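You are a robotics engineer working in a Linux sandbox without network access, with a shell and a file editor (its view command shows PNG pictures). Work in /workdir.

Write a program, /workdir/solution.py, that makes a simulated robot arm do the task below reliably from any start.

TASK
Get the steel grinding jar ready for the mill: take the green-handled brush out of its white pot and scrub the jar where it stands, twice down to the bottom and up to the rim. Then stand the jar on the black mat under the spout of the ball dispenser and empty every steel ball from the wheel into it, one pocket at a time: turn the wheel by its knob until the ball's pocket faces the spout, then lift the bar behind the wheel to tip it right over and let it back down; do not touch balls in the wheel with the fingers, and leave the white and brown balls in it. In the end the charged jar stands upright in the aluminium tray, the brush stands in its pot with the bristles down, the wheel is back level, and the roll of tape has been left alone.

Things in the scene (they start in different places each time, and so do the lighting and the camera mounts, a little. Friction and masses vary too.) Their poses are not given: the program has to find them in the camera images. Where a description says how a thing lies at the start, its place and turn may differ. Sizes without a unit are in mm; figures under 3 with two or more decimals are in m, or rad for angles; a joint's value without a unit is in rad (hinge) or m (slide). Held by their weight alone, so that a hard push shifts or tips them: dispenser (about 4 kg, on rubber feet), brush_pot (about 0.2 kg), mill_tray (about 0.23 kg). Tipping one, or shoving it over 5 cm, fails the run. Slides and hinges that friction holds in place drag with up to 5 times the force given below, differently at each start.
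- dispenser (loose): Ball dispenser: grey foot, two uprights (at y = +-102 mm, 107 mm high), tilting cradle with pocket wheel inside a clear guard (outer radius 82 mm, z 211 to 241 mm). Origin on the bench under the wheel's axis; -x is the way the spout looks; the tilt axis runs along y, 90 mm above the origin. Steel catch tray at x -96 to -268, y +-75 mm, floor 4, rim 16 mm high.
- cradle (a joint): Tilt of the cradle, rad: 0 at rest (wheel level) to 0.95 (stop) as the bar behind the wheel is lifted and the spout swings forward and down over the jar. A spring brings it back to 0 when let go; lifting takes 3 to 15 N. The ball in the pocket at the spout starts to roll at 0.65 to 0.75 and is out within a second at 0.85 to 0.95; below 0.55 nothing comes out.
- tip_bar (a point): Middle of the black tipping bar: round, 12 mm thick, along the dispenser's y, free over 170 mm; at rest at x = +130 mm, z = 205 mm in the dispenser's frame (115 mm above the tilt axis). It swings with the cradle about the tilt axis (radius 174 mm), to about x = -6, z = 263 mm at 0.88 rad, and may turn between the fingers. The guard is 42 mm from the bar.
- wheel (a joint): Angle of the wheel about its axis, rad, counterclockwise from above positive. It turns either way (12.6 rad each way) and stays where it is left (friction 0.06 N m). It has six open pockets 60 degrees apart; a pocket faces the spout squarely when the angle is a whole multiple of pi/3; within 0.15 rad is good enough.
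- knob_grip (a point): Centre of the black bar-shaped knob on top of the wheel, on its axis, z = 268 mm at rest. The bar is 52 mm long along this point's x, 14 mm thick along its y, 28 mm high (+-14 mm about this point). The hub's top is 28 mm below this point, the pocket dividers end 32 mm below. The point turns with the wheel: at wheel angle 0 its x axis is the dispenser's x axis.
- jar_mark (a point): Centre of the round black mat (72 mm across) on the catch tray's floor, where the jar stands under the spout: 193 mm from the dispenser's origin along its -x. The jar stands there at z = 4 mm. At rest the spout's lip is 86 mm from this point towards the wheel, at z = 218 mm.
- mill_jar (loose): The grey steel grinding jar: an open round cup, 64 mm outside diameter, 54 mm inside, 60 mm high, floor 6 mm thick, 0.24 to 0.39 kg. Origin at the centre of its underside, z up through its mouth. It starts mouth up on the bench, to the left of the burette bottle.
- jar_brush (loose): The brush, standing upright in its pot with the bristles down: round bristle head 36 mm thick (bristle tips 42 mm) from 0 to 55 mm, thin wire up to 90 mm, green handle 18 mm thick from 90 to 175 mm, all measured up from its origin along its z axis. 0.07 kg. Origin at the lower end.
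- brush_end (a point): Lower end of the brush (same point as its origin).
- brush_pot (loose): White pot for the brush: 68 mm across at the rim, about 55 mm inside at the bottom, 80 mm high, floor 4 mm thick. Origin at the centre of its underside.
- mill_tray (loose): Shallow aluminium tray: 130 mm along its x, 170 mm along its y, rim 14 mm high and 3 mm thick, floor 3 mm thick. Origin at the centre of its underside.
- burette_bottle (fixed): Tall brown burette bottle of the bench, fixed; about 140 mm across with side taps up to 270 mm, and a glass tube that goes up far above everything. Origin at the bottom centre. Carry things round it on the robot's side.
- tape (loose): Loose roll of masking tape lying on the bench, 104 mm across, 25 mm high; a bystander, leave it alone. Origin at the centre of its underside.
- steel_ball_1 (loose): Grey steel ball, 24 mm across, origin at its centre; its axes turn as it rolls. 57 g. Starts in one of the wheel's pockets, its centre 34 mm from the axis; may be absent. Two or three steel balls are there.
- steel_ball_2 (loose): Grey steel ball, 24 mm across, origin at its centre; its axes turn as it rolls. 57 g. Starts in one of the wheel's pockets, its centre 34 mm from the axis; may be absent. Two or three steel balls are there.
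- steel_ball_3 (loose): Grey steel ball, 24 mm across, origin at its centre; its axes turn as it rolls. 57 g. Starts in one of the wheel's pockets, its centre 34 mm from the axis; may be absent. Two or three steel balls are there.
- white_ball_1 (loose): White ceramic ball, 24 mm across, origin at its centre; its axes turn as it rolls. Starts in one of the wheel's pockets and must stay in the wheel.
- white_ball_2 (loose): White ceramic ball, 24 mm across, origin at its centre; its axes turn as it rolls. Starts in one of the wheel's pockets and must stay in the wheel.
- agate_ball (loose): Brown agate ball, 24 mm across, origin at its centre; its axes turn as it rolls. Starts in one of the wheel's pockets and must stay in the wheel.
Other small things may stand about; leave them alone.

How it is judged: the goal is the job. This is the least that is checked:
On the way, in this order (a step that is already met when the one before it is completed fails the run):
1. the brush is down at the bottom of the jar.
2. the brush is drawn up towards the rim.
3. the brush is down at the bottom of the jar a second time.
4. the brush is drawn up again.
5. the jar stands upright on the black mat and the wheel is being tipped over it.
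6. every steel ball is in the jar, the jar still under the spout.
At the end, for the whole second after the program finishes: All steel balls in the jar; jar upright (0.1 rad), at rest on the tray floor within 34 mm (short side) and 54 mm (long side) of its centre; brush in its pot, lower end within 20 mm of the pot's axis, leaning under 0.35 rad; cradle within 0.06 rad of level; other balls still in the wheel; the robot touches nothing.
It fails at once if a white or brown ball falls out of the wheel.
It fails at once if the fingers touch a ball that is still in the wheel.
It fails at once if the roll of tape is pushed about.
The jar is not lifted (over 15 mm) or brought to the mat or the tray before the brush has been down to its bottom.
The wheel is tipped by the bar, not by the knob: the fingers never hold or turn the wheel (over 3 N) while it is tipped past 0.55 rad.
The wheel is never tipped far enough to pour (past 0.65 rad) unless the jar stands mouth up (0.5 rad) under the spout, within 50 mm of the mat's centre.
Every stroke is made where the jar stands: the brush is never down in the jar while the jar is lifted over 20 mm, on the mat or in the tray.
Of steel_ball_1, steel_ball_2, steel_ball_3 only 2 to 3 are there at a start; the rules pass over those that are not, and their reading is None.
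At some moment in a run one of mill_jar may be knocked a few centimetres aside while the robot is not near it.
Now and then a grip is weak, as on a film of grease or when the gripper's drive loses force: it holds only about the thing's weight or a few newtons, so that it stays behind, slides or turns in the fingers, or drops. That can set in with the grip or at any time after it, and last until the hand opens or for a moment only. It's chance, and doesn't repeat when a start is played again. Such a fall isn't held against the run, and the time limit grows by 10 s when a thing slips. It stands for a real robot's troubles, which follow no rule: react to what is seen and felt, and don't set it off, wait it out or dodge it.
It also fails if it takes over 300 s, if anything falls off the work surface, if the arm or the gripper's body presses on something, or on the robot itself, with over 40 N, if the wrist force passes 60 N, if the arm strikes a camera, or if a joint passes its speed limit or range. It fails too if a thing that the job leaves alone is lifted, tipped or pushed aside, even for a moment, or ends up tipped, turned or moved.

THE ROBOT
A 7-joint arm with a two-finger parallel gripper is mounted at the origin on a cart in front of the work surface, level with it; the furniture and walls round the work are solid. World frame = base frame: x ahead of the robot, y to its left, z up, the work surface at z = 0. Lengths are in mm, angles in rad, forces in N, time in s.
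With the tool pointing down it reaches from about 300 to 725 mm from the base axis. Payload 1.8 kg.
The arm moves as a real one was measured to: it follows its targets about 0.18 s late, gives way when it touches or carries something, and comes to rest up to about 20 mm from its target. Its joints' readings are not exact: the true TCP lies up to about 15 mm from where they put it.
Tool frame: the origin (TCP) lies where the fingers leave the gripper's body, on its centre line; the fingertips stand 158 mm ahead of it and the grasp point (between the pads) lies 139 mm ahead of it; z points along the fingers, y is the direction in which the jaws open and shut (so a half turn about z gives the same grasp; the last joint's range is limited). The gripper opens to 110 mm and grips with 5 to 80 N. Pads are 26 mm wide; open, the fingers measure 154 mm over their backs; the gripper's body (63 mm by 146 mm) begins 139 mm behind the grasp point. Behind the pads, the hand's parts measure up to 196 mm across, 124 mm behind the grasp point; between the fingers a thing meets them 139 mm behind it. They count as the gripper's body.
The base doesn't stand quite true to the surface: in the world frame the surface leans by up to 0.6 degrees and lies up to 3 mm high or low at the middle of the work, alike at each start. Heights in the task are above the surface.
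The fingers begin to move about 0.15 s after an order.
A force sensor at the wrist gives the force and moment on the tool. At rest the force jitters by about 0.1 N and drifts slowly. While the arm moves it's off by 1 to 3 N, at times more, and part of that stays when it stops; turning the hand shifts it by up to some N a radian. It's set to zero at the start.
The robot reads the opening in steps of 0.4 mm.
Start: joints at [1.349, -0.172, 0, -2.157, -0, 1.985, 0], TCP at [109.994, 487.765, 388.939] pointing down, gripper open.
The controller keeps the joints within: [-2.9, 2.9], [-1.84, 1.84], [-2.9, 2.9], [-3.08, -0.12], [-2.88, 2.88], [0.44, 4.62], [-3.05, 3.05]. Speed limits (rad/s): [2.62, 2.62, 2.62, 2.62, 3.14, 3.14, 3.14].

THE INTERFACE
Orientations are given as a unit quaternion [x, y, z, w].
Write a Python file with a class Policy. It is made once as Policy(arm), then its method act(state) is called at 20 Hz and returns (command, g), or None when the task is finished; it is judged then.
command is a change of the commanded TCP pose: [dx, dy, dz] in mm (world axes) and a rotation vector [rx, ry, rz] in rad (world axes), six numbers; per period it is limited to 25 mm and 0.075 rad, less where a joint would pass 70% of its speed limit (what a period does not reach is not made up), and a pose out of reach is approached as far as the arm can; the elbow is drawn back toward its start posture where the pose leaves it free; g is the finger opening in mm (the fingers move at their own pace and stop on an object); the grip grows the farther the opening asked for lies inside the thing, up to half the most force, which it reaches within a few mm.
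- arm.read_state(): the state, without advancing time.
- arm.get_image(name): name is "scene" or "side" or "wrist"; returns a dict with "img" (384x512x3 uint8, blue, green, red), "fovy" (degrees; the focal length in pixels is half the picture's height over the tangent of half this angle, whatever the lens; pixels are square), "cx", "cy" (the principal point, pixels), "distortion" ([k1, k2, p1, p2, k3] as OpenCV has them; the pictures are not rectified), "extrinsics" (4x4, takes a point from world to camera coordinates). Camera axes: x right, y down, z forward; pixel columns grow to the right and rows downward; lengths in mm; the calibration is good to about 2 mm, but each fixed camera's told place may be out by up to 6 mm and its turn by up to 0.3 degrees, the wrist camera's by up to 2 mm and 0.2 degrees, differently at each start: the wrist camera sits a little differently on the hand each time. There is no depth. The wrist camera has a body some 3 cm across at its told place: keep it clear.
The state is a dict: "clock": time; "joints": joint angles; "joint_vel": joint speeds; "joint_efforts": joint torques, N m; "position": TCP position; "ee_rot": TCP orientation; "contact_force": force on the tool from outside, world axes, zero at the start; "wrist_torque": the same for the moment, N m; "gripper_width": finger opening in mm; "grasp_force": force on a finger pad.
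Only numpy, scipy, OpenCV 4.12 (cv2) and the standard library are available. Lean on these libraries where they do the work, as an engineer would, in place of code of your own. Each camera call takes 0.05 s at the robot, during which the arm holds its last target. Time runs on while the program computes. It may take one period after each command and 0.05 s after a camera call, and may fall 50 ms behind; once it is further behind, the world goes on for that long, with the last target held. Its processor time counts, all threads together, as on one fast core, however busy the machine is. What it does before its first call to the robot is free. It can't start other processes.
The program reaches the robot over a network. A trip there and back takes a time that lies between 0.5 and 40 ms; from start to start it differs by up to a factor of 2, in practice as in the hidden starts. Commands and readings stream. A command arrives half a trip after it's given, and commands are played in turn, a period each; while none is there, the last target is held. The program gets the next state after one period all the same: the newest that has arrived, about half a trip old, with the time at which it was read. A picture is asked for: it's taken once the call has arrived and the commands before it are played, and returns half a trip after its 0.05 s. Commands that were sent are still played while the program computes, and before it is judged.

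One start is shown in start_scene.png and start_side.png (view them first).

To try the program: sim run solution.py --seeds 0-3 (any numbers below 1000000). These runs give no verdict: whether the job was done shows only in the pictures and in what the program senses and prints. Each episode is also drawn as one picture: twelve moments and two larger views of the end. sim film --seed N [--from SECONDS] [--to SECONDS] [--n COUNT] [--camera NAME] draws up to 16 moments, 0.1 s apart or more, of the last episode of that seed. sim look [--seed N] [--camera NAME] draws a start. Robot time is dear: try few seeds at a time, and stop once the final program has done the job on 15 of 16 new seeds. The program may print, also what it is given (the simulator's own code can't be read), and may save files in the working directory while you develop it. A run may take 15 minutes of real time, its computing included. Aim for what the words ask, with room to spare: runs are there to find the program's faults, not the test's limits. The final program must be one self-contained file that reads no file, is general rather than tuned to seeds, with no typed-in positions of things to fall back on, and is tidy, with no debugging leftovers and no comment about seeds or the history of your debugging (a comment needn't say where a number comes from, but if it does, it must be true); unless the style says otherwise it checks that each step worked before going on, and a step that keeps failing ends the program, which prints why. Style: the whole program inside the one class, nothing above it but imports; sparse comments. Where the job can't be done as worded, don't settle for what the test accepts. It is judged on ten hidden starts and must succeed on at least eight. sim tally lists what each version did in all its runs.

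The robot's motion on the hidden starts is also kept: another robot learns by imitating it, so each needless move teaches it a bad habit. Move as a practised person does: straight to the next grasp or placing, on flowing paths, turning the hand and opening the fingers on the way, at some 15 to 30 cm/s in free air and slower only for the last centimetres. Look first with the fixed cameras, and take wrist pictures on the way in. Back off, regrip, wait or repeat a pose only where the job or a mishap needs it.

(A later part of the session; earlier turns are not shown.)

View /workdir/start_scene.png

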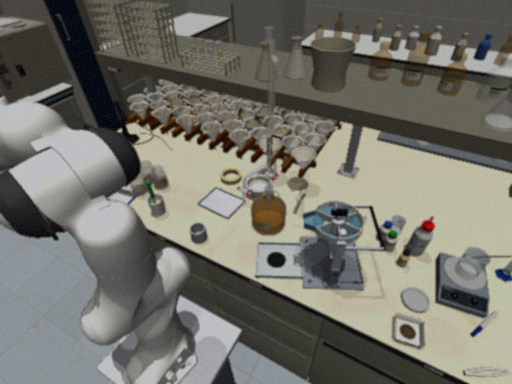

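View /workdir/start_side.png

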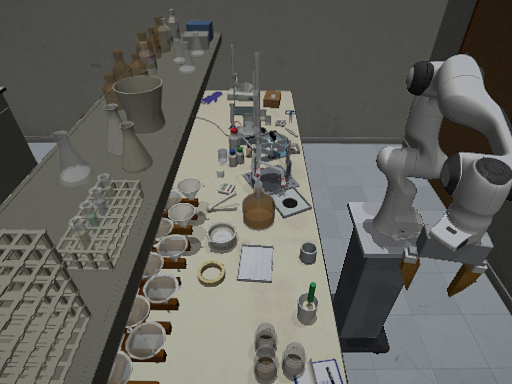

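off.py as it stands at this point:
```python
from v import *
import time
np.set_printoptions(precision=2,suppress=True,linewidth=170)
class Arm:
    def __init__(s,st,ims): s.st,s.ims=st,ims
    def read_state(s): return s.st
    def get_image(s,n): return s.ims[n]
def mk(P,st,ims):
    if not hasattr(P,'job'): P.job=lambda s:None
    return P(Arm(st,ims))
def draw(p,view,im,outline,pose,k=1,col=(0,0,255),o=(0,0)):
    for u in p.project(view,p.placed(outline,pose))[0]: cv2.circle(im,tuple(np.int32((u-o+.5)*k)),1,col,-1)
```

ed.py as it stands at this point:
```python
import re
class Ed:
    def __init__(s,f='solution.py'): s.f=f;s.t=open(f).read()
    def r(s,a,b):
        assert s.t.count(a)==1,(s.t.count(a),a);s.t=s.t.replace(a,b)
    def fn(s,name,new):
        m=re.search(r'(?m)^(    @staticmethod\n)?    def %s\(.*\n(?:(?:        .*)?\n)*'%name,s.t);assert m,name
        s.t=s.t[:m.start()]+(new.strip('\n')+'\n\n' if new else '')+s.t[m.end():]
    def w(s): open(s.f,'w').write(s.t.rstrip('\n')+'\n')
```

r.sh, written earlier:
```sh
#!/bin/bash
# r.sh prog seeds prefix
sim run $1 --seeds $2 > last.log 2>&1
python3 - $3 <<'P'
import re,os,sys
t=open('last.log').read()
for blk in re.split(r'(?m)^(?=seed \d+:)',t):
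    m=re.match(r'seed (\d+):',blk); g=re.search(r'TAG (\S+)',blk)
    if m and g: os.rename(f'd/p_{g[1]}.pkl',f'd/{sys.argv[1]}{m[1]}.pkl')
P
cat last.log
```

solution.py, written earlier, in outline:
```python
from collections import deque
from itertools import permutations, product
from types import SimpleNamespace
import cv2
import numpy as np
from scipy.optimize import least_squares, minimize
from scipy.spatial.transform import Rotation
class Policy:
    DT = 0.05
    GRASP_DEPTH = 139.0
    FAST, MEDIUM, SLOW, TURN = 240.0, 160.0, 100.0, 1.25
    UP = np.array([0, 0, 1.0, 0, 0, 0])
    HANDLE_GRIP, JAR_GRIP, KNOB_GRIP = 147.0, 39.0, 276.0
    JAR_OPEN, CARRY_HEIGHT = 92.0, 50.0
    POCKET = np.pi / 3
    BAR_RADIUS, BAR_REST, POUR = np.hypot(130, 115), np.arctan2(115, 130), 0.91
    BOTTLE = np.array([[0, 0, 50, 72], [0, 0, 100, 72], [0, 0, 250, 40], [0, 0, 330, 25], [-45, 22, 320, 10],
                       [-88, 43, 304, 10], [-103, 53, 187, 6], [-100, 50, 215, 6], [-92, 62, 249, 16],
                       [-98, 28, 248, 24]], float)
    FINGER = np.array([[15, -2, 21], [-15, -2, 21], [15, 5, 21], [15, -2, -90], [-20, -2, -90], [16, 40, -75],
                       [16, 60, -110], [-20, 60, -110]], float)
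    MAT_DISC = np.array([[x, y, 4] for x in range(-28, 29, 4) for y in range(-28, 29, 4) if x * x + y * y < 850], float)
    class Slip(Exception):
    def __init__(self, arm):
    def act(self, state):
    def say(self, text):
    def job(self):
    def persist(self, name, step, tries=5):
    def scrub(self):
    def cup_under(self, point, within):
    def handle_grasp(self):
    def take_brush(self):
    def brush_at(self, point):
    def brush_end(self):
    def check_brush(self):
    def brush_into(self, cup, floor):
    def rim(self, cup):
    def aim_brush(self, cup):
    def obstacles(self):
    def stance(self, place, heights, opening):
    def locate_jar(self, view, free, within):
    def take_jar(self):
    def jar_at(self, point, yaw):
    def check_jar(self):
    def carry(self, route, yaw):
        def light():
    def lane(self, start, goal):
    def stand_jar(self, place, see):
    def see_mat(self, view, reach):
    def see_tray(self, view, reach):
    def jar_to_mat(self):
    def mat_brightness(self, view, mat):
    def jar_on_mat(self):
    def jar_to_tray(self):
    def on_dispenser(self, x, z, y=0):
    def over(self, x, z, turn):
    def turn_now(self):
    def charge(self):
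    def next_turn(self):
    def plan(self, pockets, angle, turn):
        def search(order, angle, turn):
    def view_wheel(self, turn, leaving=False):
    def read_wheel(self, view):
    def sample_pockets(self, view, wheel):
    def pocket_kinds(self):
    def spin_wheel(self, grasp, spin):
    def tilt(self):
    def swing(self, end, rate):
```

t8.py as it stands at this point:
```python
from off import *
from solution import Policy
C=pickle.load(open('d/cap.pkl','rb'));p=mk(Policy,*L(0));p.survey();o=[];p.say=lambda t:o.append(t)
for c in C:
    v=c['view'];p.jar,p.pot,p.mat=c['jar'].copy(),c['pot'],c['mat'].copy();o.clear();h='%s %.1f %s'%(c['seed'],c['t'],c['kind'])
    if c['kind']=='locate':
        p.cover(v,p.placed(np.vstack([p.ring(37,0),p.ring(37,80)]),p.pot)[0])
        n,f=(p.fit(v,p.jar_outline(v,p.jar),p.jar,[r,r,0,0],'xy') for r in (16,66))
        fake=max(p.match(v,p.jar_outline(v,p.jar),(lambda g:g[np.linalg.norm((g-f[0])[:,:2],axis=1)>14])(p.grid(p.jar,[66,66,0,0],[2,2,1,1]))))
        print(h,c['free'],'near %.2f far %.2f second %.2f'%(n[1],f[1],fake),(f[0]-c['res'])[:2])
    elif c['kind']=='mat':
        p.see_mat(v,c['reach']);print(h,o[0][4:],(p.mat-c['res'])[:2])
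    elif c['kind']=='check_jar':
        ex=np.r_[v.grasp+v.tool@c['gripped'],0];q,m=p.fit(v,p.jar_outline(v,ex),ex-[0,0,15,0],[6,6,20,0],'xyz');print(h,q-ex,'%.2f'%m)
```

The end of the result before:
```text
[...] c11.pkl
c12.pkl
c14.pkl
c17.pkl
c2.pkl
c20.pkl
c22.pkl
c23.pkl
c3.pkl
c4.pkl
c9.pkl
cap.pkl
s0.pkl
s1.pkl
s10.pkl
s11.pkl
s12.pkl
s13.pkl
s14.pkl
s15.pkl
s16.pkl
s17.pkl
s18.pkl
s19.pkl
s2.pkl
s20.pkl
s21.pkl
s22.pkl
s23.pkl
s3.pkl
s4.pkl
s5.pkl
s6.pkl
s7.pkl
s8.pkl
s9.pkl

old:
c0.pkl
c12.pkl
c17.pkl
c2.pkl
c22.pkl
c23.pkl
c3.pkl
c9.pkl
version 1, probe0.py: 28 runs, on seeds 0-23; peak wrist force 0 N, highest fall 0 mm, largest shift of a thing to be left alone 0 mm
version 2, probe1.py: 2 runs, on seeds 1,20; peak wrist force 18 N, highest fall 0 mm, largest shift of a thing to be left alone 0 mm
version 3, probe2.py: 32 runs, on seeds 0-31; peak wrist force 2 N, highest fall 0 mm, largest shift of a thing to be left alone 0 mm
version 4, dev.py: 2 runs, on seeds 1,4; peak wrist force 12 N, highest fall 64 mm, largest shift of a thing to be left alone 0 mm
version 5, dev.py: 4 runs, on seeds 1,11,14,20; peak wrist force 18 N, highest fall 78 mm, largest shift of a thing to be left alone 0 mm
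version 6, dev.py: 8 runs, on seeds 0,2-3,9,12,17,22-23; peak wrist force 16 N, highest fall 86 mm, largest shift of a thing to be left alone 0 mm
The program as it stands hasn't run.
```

```bash
cd /workdir && sed -n 262,300p solution.py; cat r.sh; ls pics | head -40; grep -v DBG last.log | head -150
```

View /workdir/start_scene.png

View /workdir/start_side.png

```text
        if not found:
            places = self.grid(self.jar, [120, 120, 0, 0], [6, 6, 1, 1])
            place, match = max(self.spot_jar([self.look("scene"), self.look("side")], places), key=lambda seen: seen[1])
            if match < 0.35:
                raise RuntimeError("no upright jar is to be seen")
        moved = np.linalg.norm((place - self.jar)[:2])
        self.jar[:] = place
        return found and moved < within

    def take_jar(self):
        if self.opening < self.JAR_OPEN and self.goal[2] < 150:
            yield from self.release(self.JAR_OPEN)
        self.opening = self.JAR_OPEN
        for _ in range(4):
            self.yaw, self.pitch = self.stance(self.jar, self.JAR_GRIP + np.array([0, 35, 70]), self.JAR_OPEN)
            grasp = self.pose(self.jar[:3] + [0, 0, self.JAR_GRIP], self.yaw, self.pitch)
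            if self.goal[2] > 200:
                yield from self.move(self.backed(grasp, max(175, self.goal[2] - grasp[2] - 25)))
                yield from self.move(self.backed(grasp, 130), 200)
            elif self.goal[2] < grasp[2] + 55:
                yield from self.move(self.goal + (grasp[2] + 60 - self.goal[2]) * self.UP, self.MEDIUM)
            yield from self.move(self.backed(grasp, 70), self.MEDIUM)
            yield from self.arrive(65)
            if self.locate_jar(self.look("wrist"), "xyz", 22):
                break
        else:
            raise RuntimeError("the hand's camera does not find the jar")
        grasp = self.pose(self.jar[:3] + [0, 0, self.JAR_GRIP], self.yaw, self.pitch)
        yield from self.move(self.backed(grasp, 50), self.SLOW)
        yield from self.move(grasp, 120)
        yield from self.arrive(5)
        self.unloaded = np.mean(self.lifts)
        yield from self.grip(64)
        view = self.look("wrist")
        place, match = self.fit(view, self.jar_outline(view, self.jar), self.jar, [8, 8, 5, 0], "xyz")
        self.say(f"DBG gripped {place - self.jar} {match:.2f}")
        self.jar[:] = place
        self.gripped = self.carried = (place[:3] - view.grasp) @ view.tool

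#!/bin/bash
# r.sh prog seeds prefix
sim run $1 --seeds $2 > last.log 2>&1
python3 - $3 <<'P'
import re,os,sys
t=open('last.log').read()
for blk in re.split(r'(?m)^(?=seed \d+:)',t):
    m=re.match(r'seed (\d+):',blk); g=re.search(r'TAG (\S+)',blk)
    if m and g: os.rename(f'd/p_{g[1]}.pkl',f'd/{sys.argv[1]}{m[1]}.pkl')
P
cat last.log
film_30_1.png
film_30_20.png
film_62_0.png
film_62_1.png
film_62_10.png
film_62_11.png
film_62_13.png
film_62_14.png
film_62_15.png
film_62_16.png
film_62_17.png
film_62_18.png
film_62_19.png
film_62_2.png
film_62_20.png
film_62_21.png
film_62_22.png
film_62_23.png
film_62_24.png
film_62_25.png
film_62_26.png
film_62_27.png
film_62_28.png
film_62_29.png
film_62_3.png
film_62_30.png
film_62_31.png
film_62_4.png
film_62_5.png
film_62_6.png
film_62_7.png
film_62_8.png
film_62_9.png
film_64_1.png
film_64_4.png
film_68_1.png
film_68_11.png
film_68_14.png
film_68_20.png
film_76_0.png
seed 0: ran (90.62 s, 0.2 s of it while the program computed)
  peaks (forces smoothed over 0.04 s; joint_speed as a share of its limit): {'wrist_N': 9.11, 'joint_speed': 0.44}
  printed:
     20.3 s  standing the jar on the mat: the jar slid in the fingers
     27.6 s  pockets: steel, white, steel, unseen, steel, agate
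     37.4 s  pockets: unseen, white, steel, white, steel, agate
     51.5 s  pockets: empty, white, steel, white, empty, agate
     55.6 s  the jar has been moved off the mat
     66.7 s  pockets: empty, white, steel, white, empty, agate
     75.9 s  pockets: empty, white, empty, white, empty, agate
     80.1 s  standing the jar in the tray: the jar slid in the fingers
     89.2 s  finished
    TAG 24370803_2560
seed 2: ran (84.92 s, 0.2 s of it while the program computed)
  peaks (forces smoothed over 0.04 s; joint_speed as a share of its limit): {'wrist_N': 15.46, 'joint_speed': 0.42}
  printed:
     24.7 s  pockets: white, steel, agate, unseen, steel, white
     37.9 s  pockets: white, empty, agate, steel, steel, white
     51.2 s  pockets: white, empty, agate, steel, empty, white
     54.5 s  the jar has been moved off the mat
     64.4 s  pockets: white, empty, agate, steel, empty, white
     73.3 s  pockets: white, empty, agate, empty, empty, white
     83.5 s  finished
    TAG 24370807_2565
seed 3: ran (77.19 s, 0.18 s of it while the program computed)
  peaks (forces smoothed over 0.04 s; joint_speed as a share of its limit): {'wrist_N': 13.39, 'joint_speed': 0.43}
  printed:
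     24.9 s  pockets: steel, empty, white, unseen, agate, steel
     37.0 s  pockets: unseen, empty, white, white, agate, steel
     45.6 s  the jar has been moved off the mat
     56.5 s  pockets: unseen, empty, white, white, agate, steel
     65.5 s  pockets: empty, empty, white, white, agate, empty
     75.8 s  finished
    TAG 24332399_2561
seed 9: ran (82.23 s, 0.17 s of it while the program computed)
  peaks (forces smoothed over 0.04 s; joint_speed as a share of its limit): {'wrist_N': 11.72, 'joint_speed': 0.45}
  printed:
     25.5 s  pockets: steel, agate, white, unseen, steel, white
     35.2 s  pockets: unseen, agate, white, steel, steel, white
     48.2 s  pockets: unseen, agate, white, steel, empty, white
     51.5 s  the jar has been moved off the mat
     61.7 s  pockets: empty, agate, white, steel, empty, white
     70.6 s  pockets: empty, agate, white, empty, empty, white
     80.9 s  finished
    TAG 24403976_2563
seed 12: ran (75.38 s, 0.15 s of it while the program computed)
  peaks (forces smoothed over 0.04 s; joint_speed as a share of its limit): {'wrist_N': 15.69, 'joint_speed': 0.43}
  printed:
     25.5 s  pockets: steel, white, agate, unseen, steel, steel
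     35.3 s  pockets: unseen, white, agate, white, steel, steel
     47.3 s  pockets: unseen, white, agate, white, steel, empty
     60.9 s  pockets: empty, white, agate, white, empty, empty
     74.0 s  finished
    TAG 24464432_2601
seed 17: ran (86.77 s, 0.1 s of it while the program computed)
  peaks (forces smoothed over 0.04 s; joint_speed as a share of its limit): {'wrist_N': 13.03, 'joint_speed': 0.43}
  printed:
     21.4 s  standing the jar on the mat: the jar is not in the middle of the mat
     28.8 s  pockets: steel, white, steel, unseen, white, steel
     28.8 s  the jar has been moved off the mat
     39.1 s  pockets: steel, white, steel, agate, white, steel
     48.4 s  pockets: unseen, white, steel, agate, white, steel
     61.4 s  pockets: unseen, white, empty, agate, white, steel
     75.5 s  pockets: empty, white, empty, agate, white, empty
     85.5 s  finished
    TAG 24520494_2615
seed 22: ran (65.38 s, 0.12 s of it while the program computed)
  peaks (forces smoothed over 0.04 s; joint_speed as a share of its limit): {'wrist_N': 12.11, 'joint_speed': 0.4}
  printed:
     26.5 s  pockets: empty, agate, steel, unseen, steel, white
     41.3 s  pockets: empty, agate, steel, unseen, empty, white
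     54.2 s  pockets: empty, agate, empty, white, empty, white
     64.1 s  finished
    TAG 24489012_2618
seed 23: ran (89.4 s, 0.15 s of it while the program computed)
  peaks (forces smoothed over 0.04 s; joint_speed as a share of its limit): {'wrist_N': 15.94, 'joint_speed': 0.43}
  printed:
     24.8 s  pockets: white, agate, steel, unseen, steel, white
     39.0 s  pockets: white, agate, steel, unseen, empty, white
     43.1 s  the jar has been moved off the mat
     54.2 s  pockets: white, agate, steel, unseen, empty, white
     63.4 s  pockets: white, agate, empty, steel, empty, white
     78.0 s  pockets: white, agate, empty, empty, empty, white
     88.0 s  finished
    TAG 24551453_2632
seed 0 drawn, picture: /workdir/pics/film_76_0.png
seed 2 drawn, picture: /workdir/pics/film_76_2.png
seed 3 drawn, picture: /workdir/pics/film_76_3.png
seed 9 drawn, picture: /workdir/pics/film_76_9.png
seed 12 drawn, picture: /workdir/pics/film_76_12.png
seed 17 drawn, picture: /workdir/pics/film_76_17.png
seed 22 drawn, picture: /workdir/pics/film_76_22.png
seed 23 drawn, picture: /workdir/pics/film_76_23.png
8 run
```

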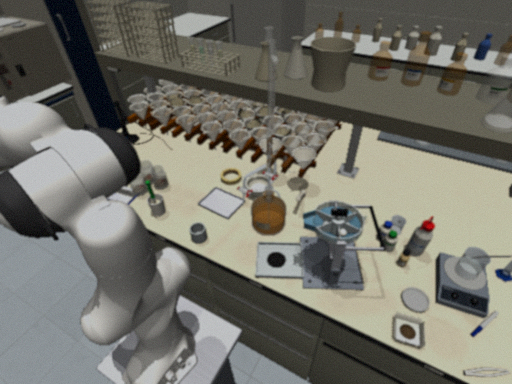

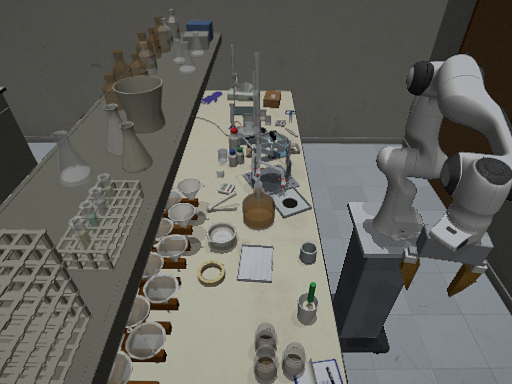

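```bash
cd /workdir && cp solution.py sol_v3b.py && cat > t9.py <<'E'
from off import *
from solution import Policy
C=pickle.load(open('d/cap.pkl','rb'));p=mk(Policy,*L(0));p.survey();T=[]
for c in C:
    v=c['view']
    if c['kind'] in('check_jar','take_jar') and c['seed'] in('0','17'):
        ex=np.r_[v.grasp+v.tool@c['gripped'],0] if c['kind']=='check_jar' else c['jar']
        im=cv2.resize(v.image,None,fx=2,fy=2,interpolation=cv2.INTER_CUBIC)
        u=p.project(v,ex[:3]+[0,0,45]);
        draw(p,v,im,p.jar_outline(v,ex)[::3],ex,2)
        x,y=np.int32(u*2);im=cv2.copyMakeBorder(im,200,200,200,200,0)[y+20:y+380,x+20:x+380]
        cv2.putText(im,'%s %.1f %s'%(c['seed'],c['t'],c['kind']),(5,20),0,.6,(0,0,255),2);T.append(im)
while len(T)%5:T.append(T[0]*0)
cv2.imwrite('t.png',np.vstack([np.hstack(T[i:i+5]) for i in range(0,len(T),5)]))
E
python3 t9.py
```

View /workdir/t.png

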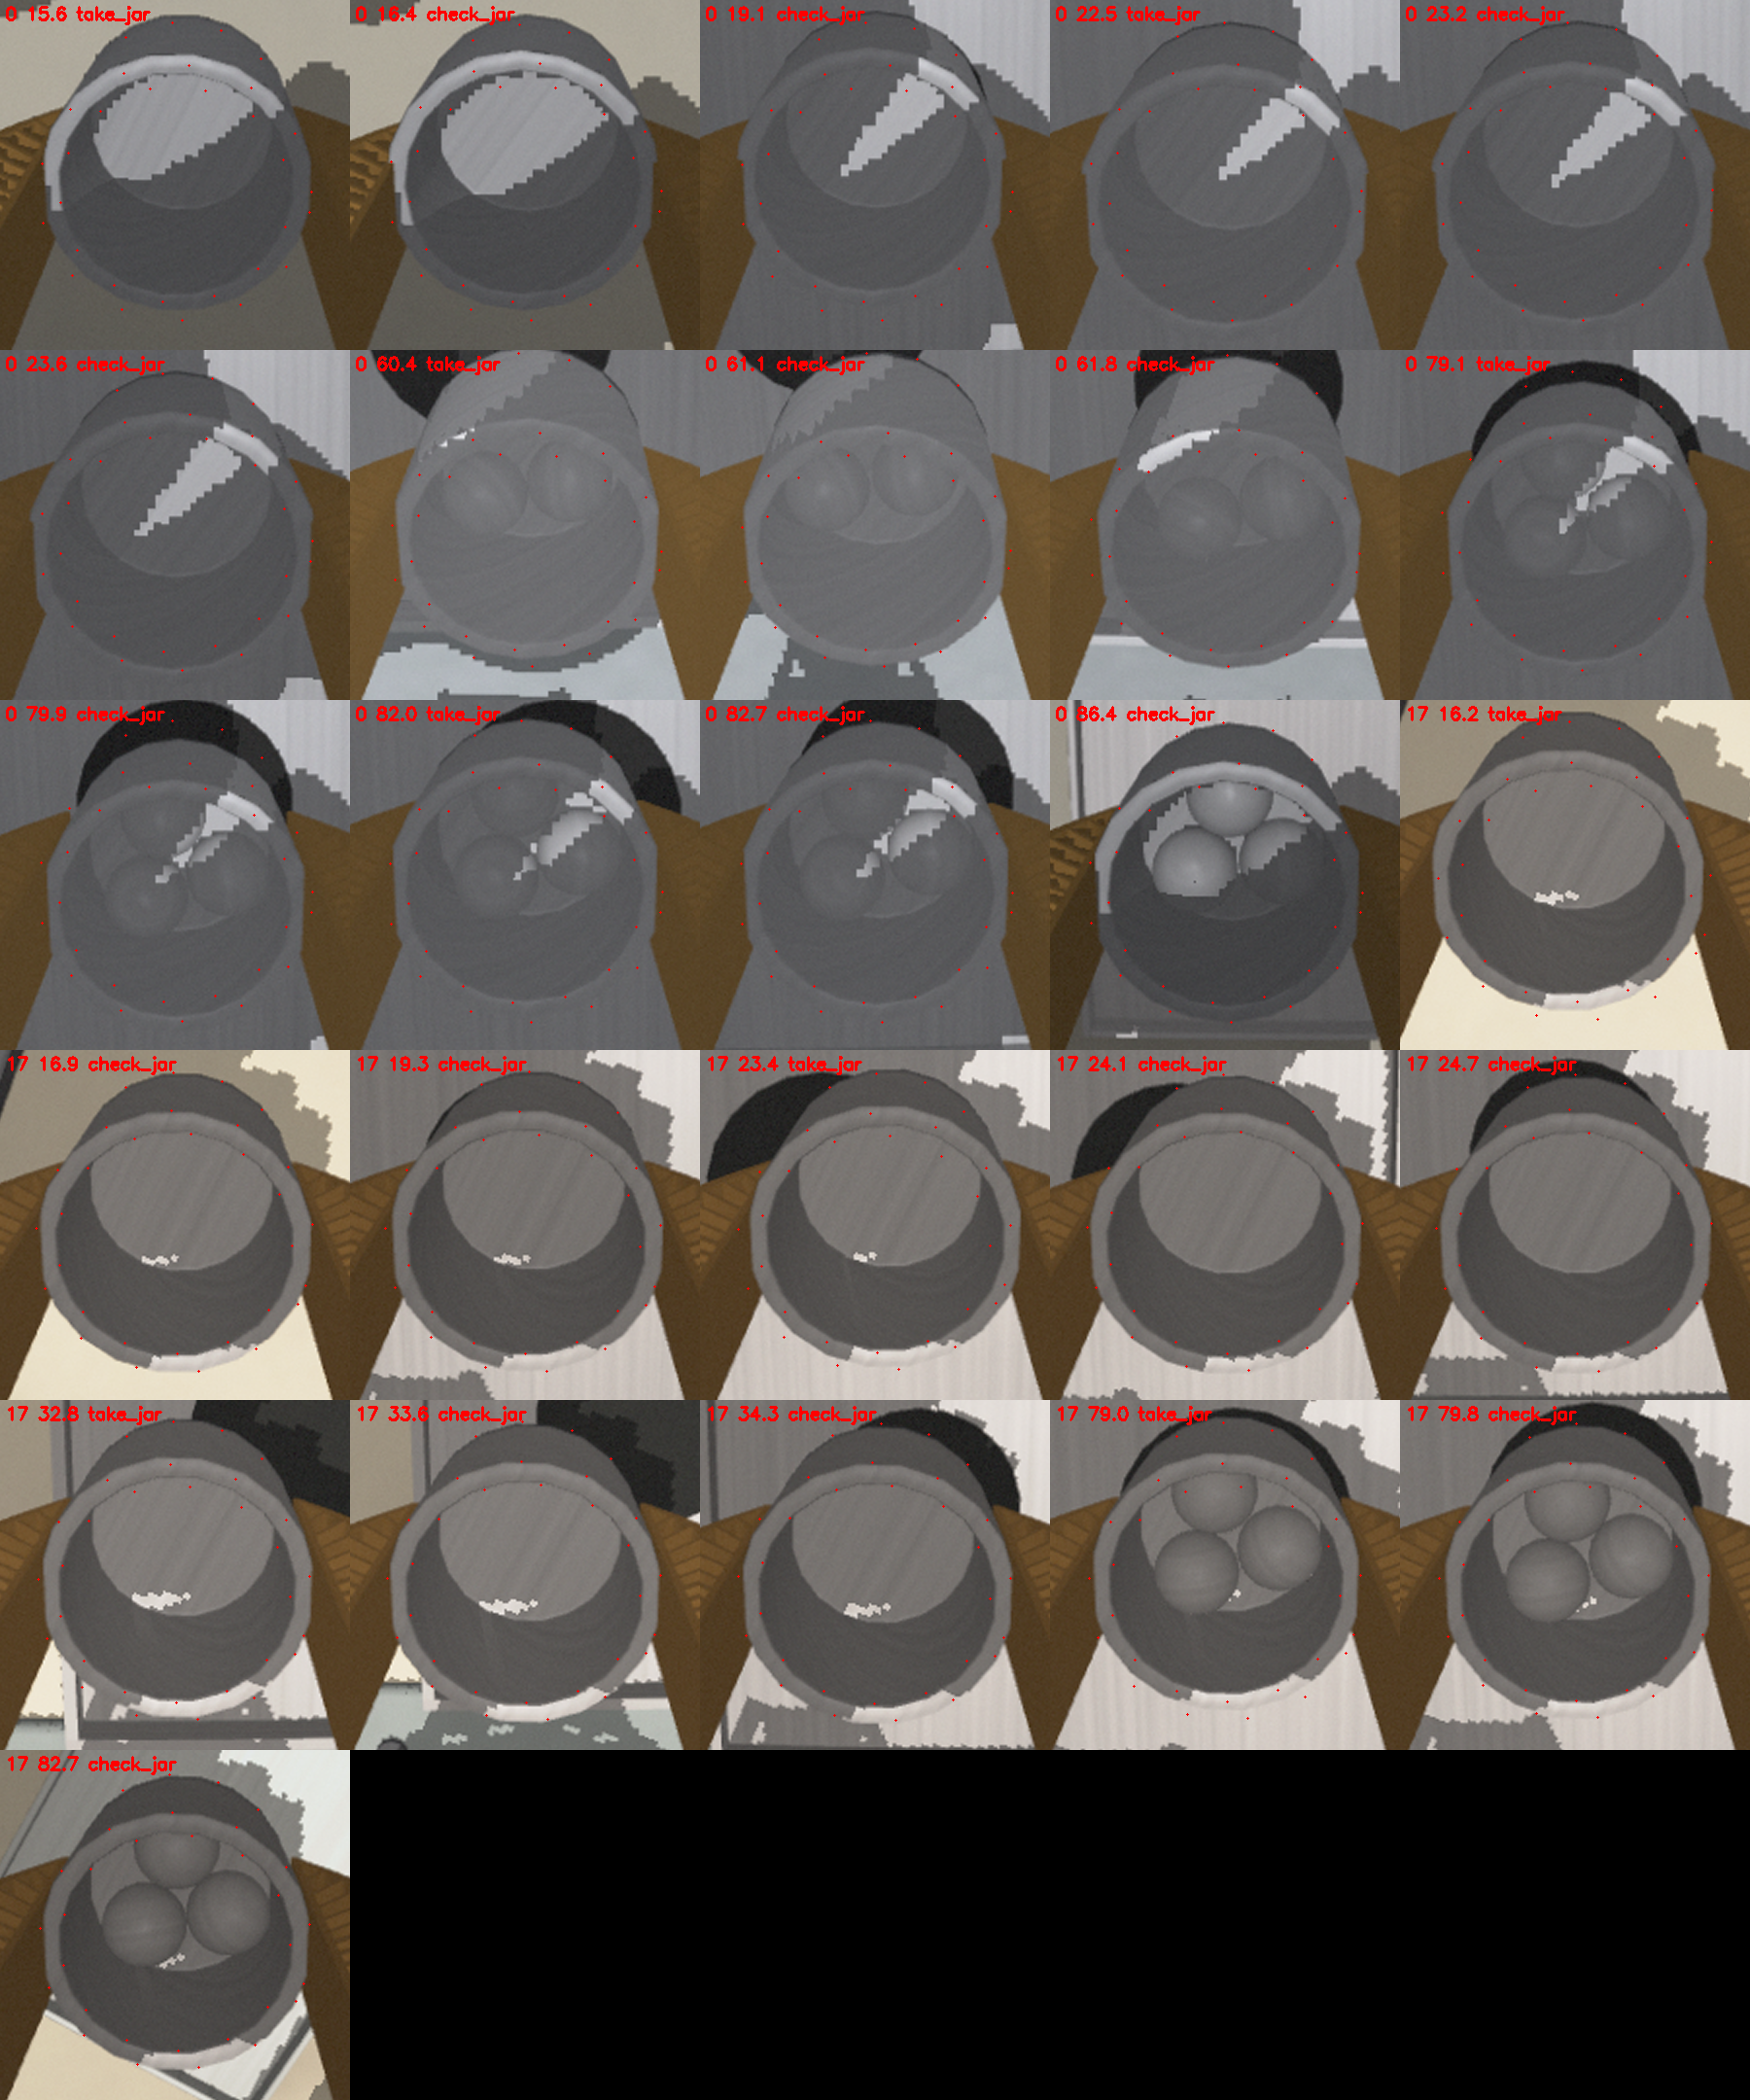

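```bash
cd /workdir && cat > e1.py <<'E'
from ed import Ed
e=Ed()
e.r('''        poses = self.grid(guess, reach, [step, step, 5, 0.04])
        poses = poses[np.argsort(-self.match(view, outline[::3], poses))[:40]]
        best''','''        steps = np.array([step, step, 4, 0.04])
        poses = self.grid(guess, reach, steps)
        poses = poses[np.argsort(-self.match(view, outline[::3], poses))[:40]]
        nudges = self.grid(np.zeros(4), np.sign(reach), np.ones(4)) * steps / 3
        poses = (poses[:, None] + nudges).reshape(-1, 4)
        best''')
e.w()
E
python3 e1.py; cat > t10.py <<'E'
from off import *
from solution import Policy
C=pickle.load(open('d/cap.pkl','rb'));p=mk(Policy,*L(0));t=time.time();p.survey();print('survey',time.time()-t);T=[]
def ol(v,q,k):
    o=p.jar_outline(v,q);toward=np.arctan2(*(v.eye-q[:3])[1::-1])
    return np.vstack([o,p.ring(27,6,13,arc=(toward+np.pi-1,toward+np.pi+1))]) if k else o
g={}
for c in C:
    v=c['view'];h='%s %.1f %s'%(c['seed'],c['t'],c['kind']);r=[]
    if c['kind'] not in('take_jar','check_jar'):continue
    for k in (0,1):
        t=time.time()
        if c['kind']=='take_jar':
            q,m=p.fit(v,ol(v,c['jar'],k),c['jar'],[8,8,8,0],'xyz');g[k]=(q[:3]-v.grasp)@v.tool;r.append('%s %.2f'%(g[k],m))
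        else:
            ex=np.r_[v.grasp+v.tool@g[k],0];q,m=p.fit(v,ol(v,ex,k),ex-[0,0,16,0],[6,6,20,0],'xyz');r.append('%s %.2f'%((q-ex)[:3],m))
    print(h,*r,'%.0f ms'%((time.time()-t)*1e3),sep='   ')
E
OMP_NUM_THREADS=1 python3 t10.py
```

```text
survey 0.1406540870666504
0 15.6 take_jar   [ 2.64  0.4  39.3 ] 0.51   [ 2.58  0.34 39.47] 0.53   15 ms
0 16.4 check_jar   [-0.7   3.49  1.21] 0.53   [-0.64  3.46  1.18] 0.56   16 ms
0 19.1 check_jar   [ -1.61   1.68 -13.68] 0.38   [-1.33  3.65  0.19] 0.39   16 ms
0 22.5 take_jar   [ 1.46 -0.38 37.37] 0.36   [ 1.48 -0.33 37.46] 0.32   16 ms
0 23.2 check_jar   [-0.5  -0.17 -2.93] 0.36   [-0.1  -0.56  6.98] 0.33   17 ms
0 23.6 check_jar   [-0.7  -0.41 -3.  ] 0.35   [ 0.24 -0.15  7.45] 0.34   17 ms
0 60.4 take_jar   [ 5.35 -0.39 40.66] 0.38   [ 5.28 -0.41 40.69] 0.38   15 ms
0 61.1 check_jar   [ 0.19 -0.98 -1.71] 0.35   [ 0.26 -1.27 -2.1 ] 0.37   15 ms
0 61.8 check_jar   [1.01 1.48 2.49] 0.44   [1.52 1.43 2.31] 0.41   17 ms
0 79.1 take_jar   [-3.41 -0.25 39.07] 0.37   [-3.56 -0.23 38.94] 0.35   15 ms
0 79.9 check_jar   [ -0.49  -2.34 -17.46] 0.37   [ -0.52  -2.13 -17.48] 0.32   16 ms
0 82.0 take_jar   [ 0.98 -0.23 36.36] 0.35   [ 0.03 -0.27 37.15] 0.35   16 ms
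0 82.7 check_jar   [ 0.03 -0.24 -0.61] 0.37   [0.08 0.79 1.19] 0.34   15 ms
0 86.4 check_jar   [ 0.47 -0.94 -0.92] 0.51   [ 0.52 -0.02  0.  ] 0.51   17 ms
2 18.1 take_jar   [ 7.04  0.17 35.93] 0.59   [ 6.99  0.14 35.98] 0.62   17 ms
2 18.8 check_jar   [-0.7   0.54  0.23] 0.56   [-0.59  0.38  0.34] 0.58   16 ms
2 20.7 check_jar   [-0.45  0.62  0.34] 0.53   [-0.45  0.77  0.74] 0.56   17 ms
2 58.1 take_jar   [ 7.51  0.08 38.1 ] 0.52   [ 7.44  0.08 38.13] 0.50   16 ms
2 58.9 check_jar   [ 0.21  0.1  -0.84] 0.53   [ 0.4   0.34 -0.19] 0.51   16 ms
2 59.5 check_jar   [ 1.35 -0.32 -0.31] 0.56   [ 1.18 -0.23 -0.26] 0.53   17 ms
2 76.6 take_jar   [ 1.84 -0.15 40.58] 0.55   [ 1.78 -0.12 40.63] 0.56   15 ms
2 77.3 check_jar   [0.24 0.22 0.03] 0.56   [ 0.1   0.18 -0.4 ] 0.55   16 ms
2 80.6 check_jar   [ 0.15 -0.03  0.11] 0.62   [ 0.13 -0.03  0.67] 0.60   18 ms
3 17.7 take_jar   [ 4.2  -0.41 37.69] 0.53   [ 4.23 -0.35 37.5 ] 0.56   16 ms
3 18.4 check_jar   [-0.29 -0.73 -0.23] 0.54   [-0.34 -0.74 -0.3 ] 0.57   17 ms
3 20.9 check_jar   [ 0.28  0.4  -0.  ] 0.52   [0.24 0.3  0.26] 0.53   17 ms
3 50.2 take_jar   [ 4.19 -0.69 38.59] 0.46   [ 4.23 -0.64 38.26] 0.48   15 ms
3 51.0 check_jar   [0.77 0.17 0.15] 0.48   [ 0.51 -0.16 -0.11] 0.50   17 ms
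3 51.8 check_jar   [0.53 0.2  0.22] 0.50   [ 0.58 -0.08 -0.21] 0.52   15 ms
3 69.0 take_jar   [-4.09 -0.41 38.69] 0.48   [-4.3  -0.68 38.99] 0.48   15 ms
3 69.7 check_jar   [ 0.36  0.12 -0.2 ] 0.52   [0.69 0.24 0.04] 0.51   16 ms
3 73.1 check_jar   [ 0.16  0.23 -0.03] 0.50   [-0.05  0.62  1.74] 0.51   15 ms
9 18.4 take_jar   [12.7   0.34 35.87] 0.62   [12.6   0.42 35.96] 0.65   16 ms
9 19.2 check_jar   [-0.56 -0.13 -0.25] 0.58   [0. 0. 0.] 0.60   17 ms
9 21.3 check_jar   [ 1.01 -1.94 -2.58] 0.56   [ 0.95 -1.9  -2.48] 0.59   17 ms
9 55.3 take_jar   [ 1.99  0.6  35.27] 0.55   [ 2.16  0.46 34.68] 0.53   16 ms
9 56.1 check_jar   [ 0.08 -0.04 -0.61] 0.55   [ 0.39 -0.07 -0.74] 0.55   17 ms
9 56.8 check_jar   [0.18 0.16 0.16] 0.51   [-0.02  0.03  0.38] 0.49   16 ms
9 73.9 take_jar   [-4.06  0.03 40.01] 0.46   [-5.16 -0.14 41.59] 0.46   16 ms
9 74.7 check_jar   [ 0.32 -0.13 -0.65] 0.49   [0.01 0.81 0.84] 0.49   16 ms
9 78.0 check_jar   [0.17 0.56 1.38] 0.59   [-0.37  1.61  3.4 ] 0.57   15 ms
12 18.1 take_jar   [ 0.6  -0.95 37.25] 0.60   [ 0.52 -0.93 37.27] 0.64   14 ms
12 18.8 check_jar   [-0.22 -0.53 -0.06] 0.59   [-0.26 -0.47 -0.28] 0.63   16 ms
12 21.4 check_jar   [-0.51  0.18 -0.83] 0.54   [-0.58  0.14 -0.66] 0.58   16 ms
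12 67.5 take_jar   [ 2.61 -1.03 39.83] 0.52   [ 2.64 -1.07 39.2 ] 0.52   17 ms
12 68.2 check_jar   [-0.05  0.08  0.4 ] 0.52   [ 0.06  0.06 -0.13] 0.52   16 ms
12 71.3 check_jar   [0.25 0.26 0.66] 0.57   [0.22 0.43 0.94] 0.57   17 ms
17 16.2 take_jar   [ 4.35 -0.98 36.4 ] 0.60   [ 4.46 -1.01 36.05] 0.64   16 ms
17 16.9 check_jar   [-0.08 -0.21  0.17] 0.60   [ 0.11 -0.45 -0.72] 0.63   15 ms
17 19.3 check_jar   [0.38 0.58 0.57] 0.57   [0.39 0.5  0.3 ] 0.61   16 ms
17 23.4 take_jar   [ 5.25 -0.56 36.88] 0.54   [ 5.33 -1.26 36.29] 0.57   17 ms
17 24.1 check_jar   [ 0.2  -0.76 -0.21] 0.56   [ 0.83 -0.54 -0.73] 0.60   17 ms
17 24.7 check_jar   [ 0.7  -0.79 -1.04] 0.56   [ 1.36 -0.67 -1.69] 0.59   16 ms
17 32.8 take_jar   [ 1.69 -0.69 37.93] 0.54   [ 1.74 -0.72 37.33] 0.57   17 ms
17 33.6 check_jar   [ 0.07 -0.03  0.01] 0.55   [-0.44  0.26  1.44] 0.59   16 ms
17 34.3 check_jar   [0.23 0.12 1.29] 0.55   [0.31 0.06 0.92] 0.57   16 ms
17 79.0 take_jar   [ 1.76 -1.31 39.87] 0.52   [ 1.67 -0.56 40.26] 0.51   15 ms
17 79.8 check_jar   [0.44 0.62 0.53] 0.53   [0.01 0.45 0.9 ] 0.52   17 ms
17 82.7 check_jar   [ 0.33  0.12 -0.35] 0.56   [-0.91 -0.15  1.68] 0.57   16 ms
22 19.6 take_jar   [ 1.79  0.22 38.83] 0.55   [ 1.53  0.15 39.21] 0.59   16 ms
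22 20.3 check_jar   [-0.1  -0.56 -0.3 ] 0.56   [-0.16 -0.4   0.  ] 0.60   18 ms
22 22.4 check_jar   [ 0.25  0.07 -0.4 ] 0.55   [0.17 0.31 0.14] 0.58   16 ms
22 57.7 take_jar   [ 1.6   0.11 38.77] 0.55   [ 1.64  0.08 38.3 ] 0.57   16 ms
22 58.5 check_jar   [-0.81  0.15  0.77] 0.51   [-0.71 -0.03  0.18] 0.53   18 ms
22 61.3 check_jar   [-0.4   0.29  1.1 ] 0.54   [-1.01 -0.84  0.71] 0.58   17 ms
23 17.7 take_jar   [ 3.61 -0.04 37.71] 0.58   [ 3.61  0.02 37.43] 0.61   17 ms
23 18.5 check_jar   [-0.08 -0.26  0.89] 0.57   [-0.12 -0.29  0.58] 0.61   16 ms
23 20.8 check_jar   [0.08 0.47 0.76] 0.57   [0.04 0.41 0.83] 0.59   17 ms
23 47.9 take_jar   [ 2.46 -0.32 35.92] 0.57   [ 2.55 -0.21 35.07] 0.57   17 ms
23 48.6 check_jar   [ 0.19 -0.07  0.34] 0.60   [ 0.15 -0.12 -0.  ] 0.62   17 ms
23 49.4 check_jar   [ 0.05 -0.04  0.  ] 0.58   [ 0.04 -0.13 -0.42] 0.58   17 ms
23 81.3 take_jar   [ 2.38  0.01 39.57] 0.57   [ 2.54 -0.03 38.14] 0.53   16 ms
23 82.0 check_jar   [-0.05  0.42  0.67] 0.57   [-0.01  0.22 -0.53] 0.55   16 ms
23 85.4 check_jar   [-0.12 -0.04  0.61] 0.58   [-0.18 -0.09 -0.31] 0.56   16 ms
```

```bash
cd /workdir && cat > e2.py <<'E'
from ed import Ed
e=Ed()
e.r('''                self.halt(everywhere=True)
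                self.held, self.servo = None, np.eye(6)
''','''                self.held, self.servo = None, np.eye(6)
''')
e.r("near[1] > 0.7 * far[1]","near[1] > (0.6 if within > 100 and \"z\" in free else 0.8) * far[1]") if 0 else None
e.r("near[1] > 0.7 * far[1]","near[1] > 0.8 * far[1]")
e.r("self.jar, [8, 8, 5, 0], \"xyz\")","self.jar, [8, 8, 4, 0], \"xyz\")")
e.fn('check_jar','''
    def light(self):
        return np.mean(self.lifts) > self.unloaded - 0.8

    def check_jar(self, slack=7):
        """Measures the jar in the hand; if it has slid further than slack, stands it down for a new grip."""
        view = self.look("wrist")
        expected = np.r_[view.grasp + view.tool @ self.gripped, 0]
        outline = self.jar_outline(view, expected)
        near = self.fit(view, outline, expected, [3, 3, 0, 0], "xyz")
        far = self.fit(view, outline, expected - [0, 0, 20, 0], [6, 6, 20, 0], "xyz")
        place, match = far if far[1] > (1.1 if self.light() else 1.3) * near[1] else near
        self.say(f"DBG jar in hand {place - expected} {near[1]:.2f} {far[1]:.2f} {np.mean(self.lifts) - self.unloaded:.1f}")
        if match < (0.27 if self.light() else 0.18) or expected[2] - place[2] > slack:
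            yield from self.arrive(10)
            if match > 0.27 and expected[2] - place[2] < 30:
                yield from self.touch_down(self.goal - max(place[2] - self.jar[2], 0) * self.UP)
            raise self.Slip("the jar slid in the fingers")
        self.carried = (place[:3] - view.grasp) @ view.tool
        self.cover(view, self.placed(np.vstack([self.ring(34, -1), self.ring(34, 60)]), place)[0])
        return view
''')
e.r('''        def light():
            self.jar[:2] = self.hand()[:2]
            return self.state["clock"] > looked + 0.5 and np.mean(self.lifts) > self.unloaded - 0.8
''','''        def missed():
            self.jar[:2] = self.hand()[:2]
            return self.state["clock"] > looked + 0.5 and self.light()
''')
e.r("self.move(target, 210, light)","self.move(target, 210, missed)")
e.r("see((yield from self.check_jar()), 26)","see((yield from self.check_jar(slack=22)), 26)")
e.r("self.mat[:3] + 8 * self.heading","self.mat[:3] + 12 * self.heading")
e.r('''        def pressed():
            return min(self.lifts[-1], self.lifts[-2]) > free + 3.5
''','''        def pressed():
            return min(self.lifts[-1], self.lifts[-2]) > free + (6.5 if self.hand()[2] > target[2] + 18 else 3.5)
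''')
e.r('''            kinds = self.pocket_kinds()
            yield from self.view_wheel(self.next_turn(), leaving="steel" not in kinds and kinds.count("unseen") == 1)
''','''            elif "steel" not in self.pocket_kinds():
                yield from self.leave_wheel()
                if "steel" not in self.pocket_kinds():
                    continue
            yield from self.view_wheel(self.next_turn())
''')
e.fn('next_turn','''
    def next_turn(self):
        """How to hold the hand over the wheel: for the next ball, else for a look from another side."""
        steel = [k for k, kind in enumerate(self.pocket_kinds()) if kind == "steel"]
        if steel:
            return self.plan(steel, self.angle, self.turn_now())[1]
        return np.pi if abs(self.turn_now() - np.pi) > 0.5 else np.pi / 2

    def leave_wheel(self):
        """Heads across the wheel for the jar, looking into the pockets that are still unseen."""
        start, self.opening = self.turn_now(), self.JAR_OPEN
        for x in (-15, -75, -130):
            kinds = self.pocket_kinds()
            if "steel" in kinds or "unseen" not in kinds:
                return
            yield from self.move(self.over(x, 335, np.interp(x, [-150, 100], [np.pi, start])), 180)
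            self.read_wheel(self.look("wrist"))
''')
e.r('''    def view_wheel(self, turn, leaving=False):''','''    def view_wheel(self, turn):''')
e.r('''        if leaving:
            yield from self.move(self.over(-50, 340, turn), self.MEDIUM)
        else:
            yield from self.move(self.over(0, 315, turn), 70)
            yield from self.arrive(25, turned=0.3)
''','''        yield from self.move(self.over(0, 315, turn), 70)
        yield from self.arrive(25, turned=0.3)
''')
e.r('''        yield from self.move(self.over(x, 308, turn), 200)
''','''        yield from self.move(self.over(x, 285, turn), 200)
        yield from self.move(self.over(100, 325, turn), 180)
''')
e.w()
E
python3 e2.py; cat > t11.py <<'E'
from off import *
from solution import Policy
C=pickle.load(open('d/cap.pkl','rb'));p=mk(Policy,*L(0));p.survey()
def sphere(v,c):
    d=v.eye-c[:3];d/=np.linalg.norm(d);a=np.cross(d,[0,1,0]);a/=np.linalg.norm(a);F=np.array([a,np.cross(d,a),d])
    r=p.ring(12,0,30);return np.hstack([r[:,:3]@F,r[:,3:]@F])
for c in C:
    if c['kind'] not in('take_jar','locate','check_jar') or c.get('free')=='xy':continue
    v=c['view'];jar=c.get('res',c['jar'])
    if c['kind']=='check_jar': jar=np.r_[v.grasp+v.tool@c['gripped'],0]
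    if c['kind']!='locate':jar=p.fit(v,p.jar_outline(v,jar),jar,[8,8,4,0],'xyz')[0]
    mouth=np.zeros_like(v.clear);cv2.fillConvexPoly(mouth,np.int32(p.project(v,p.placed(p.ring(26,60),jar))[0]),1)
    v.clear&=mouth;v.edges=None
    g=p.grid(jar+[0,0,18,0],[18,18,0,0],[.7,.7,1,1]);g=g[np.linalg.norm((g-jar)[:,:2],axis=1)<17]
    m=p.match(v,sphere(v,jar),g);r=[]
    for k in range(3):
        if m.max()<-.5:break
        i=m.argmax();r.append(m[i]);m[np.linalg.norm(g-g[i],axis=1)<21]=-1
    print(c['seed'],'%.1f'%c['t'],c['kind'],np.array(r))
E
python3 t11.py | awk '{printf "%s%s",$0,(NR%3?"   |  ":"\n")}'
```

```text
0 14.2 locate [ 0.31  0.29 -0.08]   |  0 15.6 take_jar [0.44 0.16 0.11]   |  0 16.4 check_jar [0.36 0.21]
0 19.1 check_jar [0.24 0.15 0.12]   |  0 21.0 locate [0.25 0.2  0.15]   |  0 22.5 take_jar [0.24 0.19 0.09]
0 23.2 check_jar [0.26 0.21 0.09]   |  0 23.6 check_jar [0.21 0.17 0.1 ]   |  0 25.6 locate [0.19 0.18 0.  ]
0 58.9 locate [0.4  0.36 0.06]   |  0 60.4 take_jar [0.32 0.23 0.1 ]   |  0 61.1 check_jar [0.29 0.25 0.04]
0 61.8 check_jar [0.43 0.28 0.08]   |  0 64.0 locate [0.24 0.22 0.12]   |  0 77.7 locate [0.45 0.35 0.29]
0 79.1 take_jar [0.44 0.43 0.26]   |  0 79.9 check_jar [0.48 0.42 0.24]   |  0 80.5 locate [0.46 0.38 0.2 ]
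0 82.0 take_jar [0.45 0.41 0.23]   |  0 82.7 check_jar [0.54 0.41 0.19]   |  0 86.4 check_jar [0.61 0.41 0.33]
0 88.7 locate [0.65 0.4  0.31]   |  2 16.6 locate [0.44 0.13 0.06]   |  2 18.1 take_jar [0.26 0.14 0.12]
2 18.8 check_jar [0.27 0.14 0.07]   |  2 20.7 check_jar [0.27 0.13 0.04]   |  2 22.8 locate [0.34 0.13 0.07]
2 56.7 locate [0.71 0.4  0.22]   |  2 58.1 take_jar [0.57 0.24 0.22]   |  2 58.9 check_jar [0.59 0.27 0.18]
2 59.5 check_jar [0.6  0.31 0.26]   |  2 61.7 locate [0.61 0.26 0.18]   |  2 75.1 locate [0.62 0.6  0.47]
2 76.6 take_jar [0.63 0.62 0.36]   |  2 77.3 check_jar [0.69 0.64 0.36]   |  2 80.6 check_jar [0.72 0.66 0.37]
2 83.0 locate [0.65 0.63 0.42]   |  3 16.3 locate [0.24 0.22 0.08]   |  3 17.7 take_jar [0.21 0.19 0.05]
3 18.4 check_jar [0.24 0.19 0.07]   |  3 20.9 check_jar [0.19 0.16 0.06]   |  3 23.0 locate [0.21 0.2  0.04]
3 48.2 locate [0.59 0.22 0.1 ]   |  3 48.5 locate [0.6  0.21 0.09]   |  3 50.2 take_jar [0.58 0.19 0.1 ]
3 51.0 check_jar [0.57 0.2  0.07]   |  3 51.8 check_jar [0.49 0.22 0.07]   |  3 54.0 locate [0.53 0.24 0.05]
3 67.5 locate [0.47 0.45 0.27]   |  3 69.0 take_jar [0.47 0.28 0.13]   |  3 69.7 check_jar [0.51 0.25 0.14]
3 73.1 check_jar [0.55 0.26 0.24]   |  3 75.4 locate [0.56 0.33 0.28]   |  9 17.0 locate [0.3  0.05]
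9 18.4 take_jar [0.26 0.15]   |  9 19.2 check_jar [0.28 0.1 ]   |  9 21.3 check_jar [0.27 0.07]
9 23.4 locate [0.29 0.21 0.  ]   |  9 53.8 locate [0.69 0.63 0.16]   |  9 55.3 take_jar [0.74 0.71 0.14]
9 56.1 check_jar [0.72 0.59 0.15]   |  9 56.8 check_jar [0.71 0.57 0.13]   |  9 59.0 locate [0.58 0.36 0.36]
9 72.5 locate [0.53 0.51 0.36]   |  9 73.9 take_jar [0.71 0.43 0.36]   |  9 74.7 check_jar [0.72 0.4  0.37]
9 78.0 check_jar [0.77 0.43 0.4 ]   |  9 80.4 locate [0.74 0.46 0.35]   |  12 16.3 locate [0.32 0.31 0.05]
12 16.6 locate [0.32 0.3  0.06]   |  12 18.1 take_jar [0.28 0.28 0.06]   |  12 18.8 check_jar [0.28 0.26 0.04]
12 21.4 check_jar [0.26 0.24 0.05]   |  12 23.5 locate [0.3  0.23 0.02]   |  12 66.1 locate [0.55 0.54 0.44]
12 67.5 take_jar [0.76 0.48 0.46]   |  12 68.2 check_jar [0.75 0.48 0.47]   |  12 71.3 check_jar [0.81 0.46 0.45]
12 73.5 locate [0.74 0.56 0.47]   |  17 14.7 locate [0.31 0.22 0.06]   |  17 16.2 take_jar [0.31 0.24 0.05]
17 16.9 check_jar [0.29 0.22 0.06]   |  17 19.3 check_jar [0.3  0.21 0.04]   |  17 21.4 locate [0.3  0.23 0.07]
17 21.6 locate [0.32 0.26 0.05]   |  17 23.4 take_jar [0.28 0.2  0.04]   |  17 24.1 check_jar [0.28 0.21 0.04]
17 24.7 check_jar [0.26 0.21 0.06]   |  17 26.9 locate [0.29 0.2  0.07]   |  17 31.0 locate [ 0.42  0.22 -0.  ]
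17 31.4 locate [0.33 0.22 0.04]   |  17 32.8 take_jar [0.31 0.21 0.06]   |  17 33.6 check_jar [0.34 0.23 0.05]
17 34.3 check_jar [0.27 0.2  0.06]   |  17 36.4 locate [0.31 0.24 0.03]   |  17 77.5 locate [0.67 0.57 0.43]
17 79.0 take_jar [0.7  0.62 0.33]   |  17 79.8 check_jar [0.66 0.65 0.33]   |  17 82.7 check_jar [0.66 0.66 0.33]
17 85.0 locate [0.58 0.57 0.35]   |  22 18.1 locate [0.47 0.38 0.17]   |  22 19.6 take_jar [ 0.3   0.17 -0.  ]
22 20.3 check_jar [0.34 0.13 0.08]   |  22 22.4 check_jar [0.26 0.1 ]   |  22 24.5 locate [0.27 0.2  0.12]
22 56.3 locate [0.68 0.62 0.22]   |  22 57.7 take_jar [0.77 0.7  0.16]   |  22 58.5 check_jar [0.57 0.45 0.14]
22 61.3 check_jar [0.52 0.38 0.11]   |  22 63.6 locate [0.43 0.43 0.3 ]   |  23 16.3 locate [0.27 0.24 0.14]
23 17.7 take_jar [0.26 0.11 0.07]   |  23 18.5 check_jar [0.23 0.23 0.07]   |  23 20.8 check_jar [0.25 0.11 0.1 ]
23 22.8 locate [0.33 0.24 0.01]   |  23 46.4 locate [0.44 0.3  0.29]   |  23 47.9 take_jar [0.47 0.23]
23 48.6 check_jar [0.6  0.27]   |  23 49.4 check_jar [0.53 0.28 0.08]   |  23 51.5 locate [0.66 0.24 0.12]
23 79.8 locate [0.64 0.59 0.37]   |  23 81.3 take_jar [0.6  0.43 0.32]   |  23 82.0 check_jar [0.62 0.41 0.28]
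23 85.4 check_jar [0.69 0.46 0.29]   |  23 87.6 locate [0.62 0.45 0.35]   |
```

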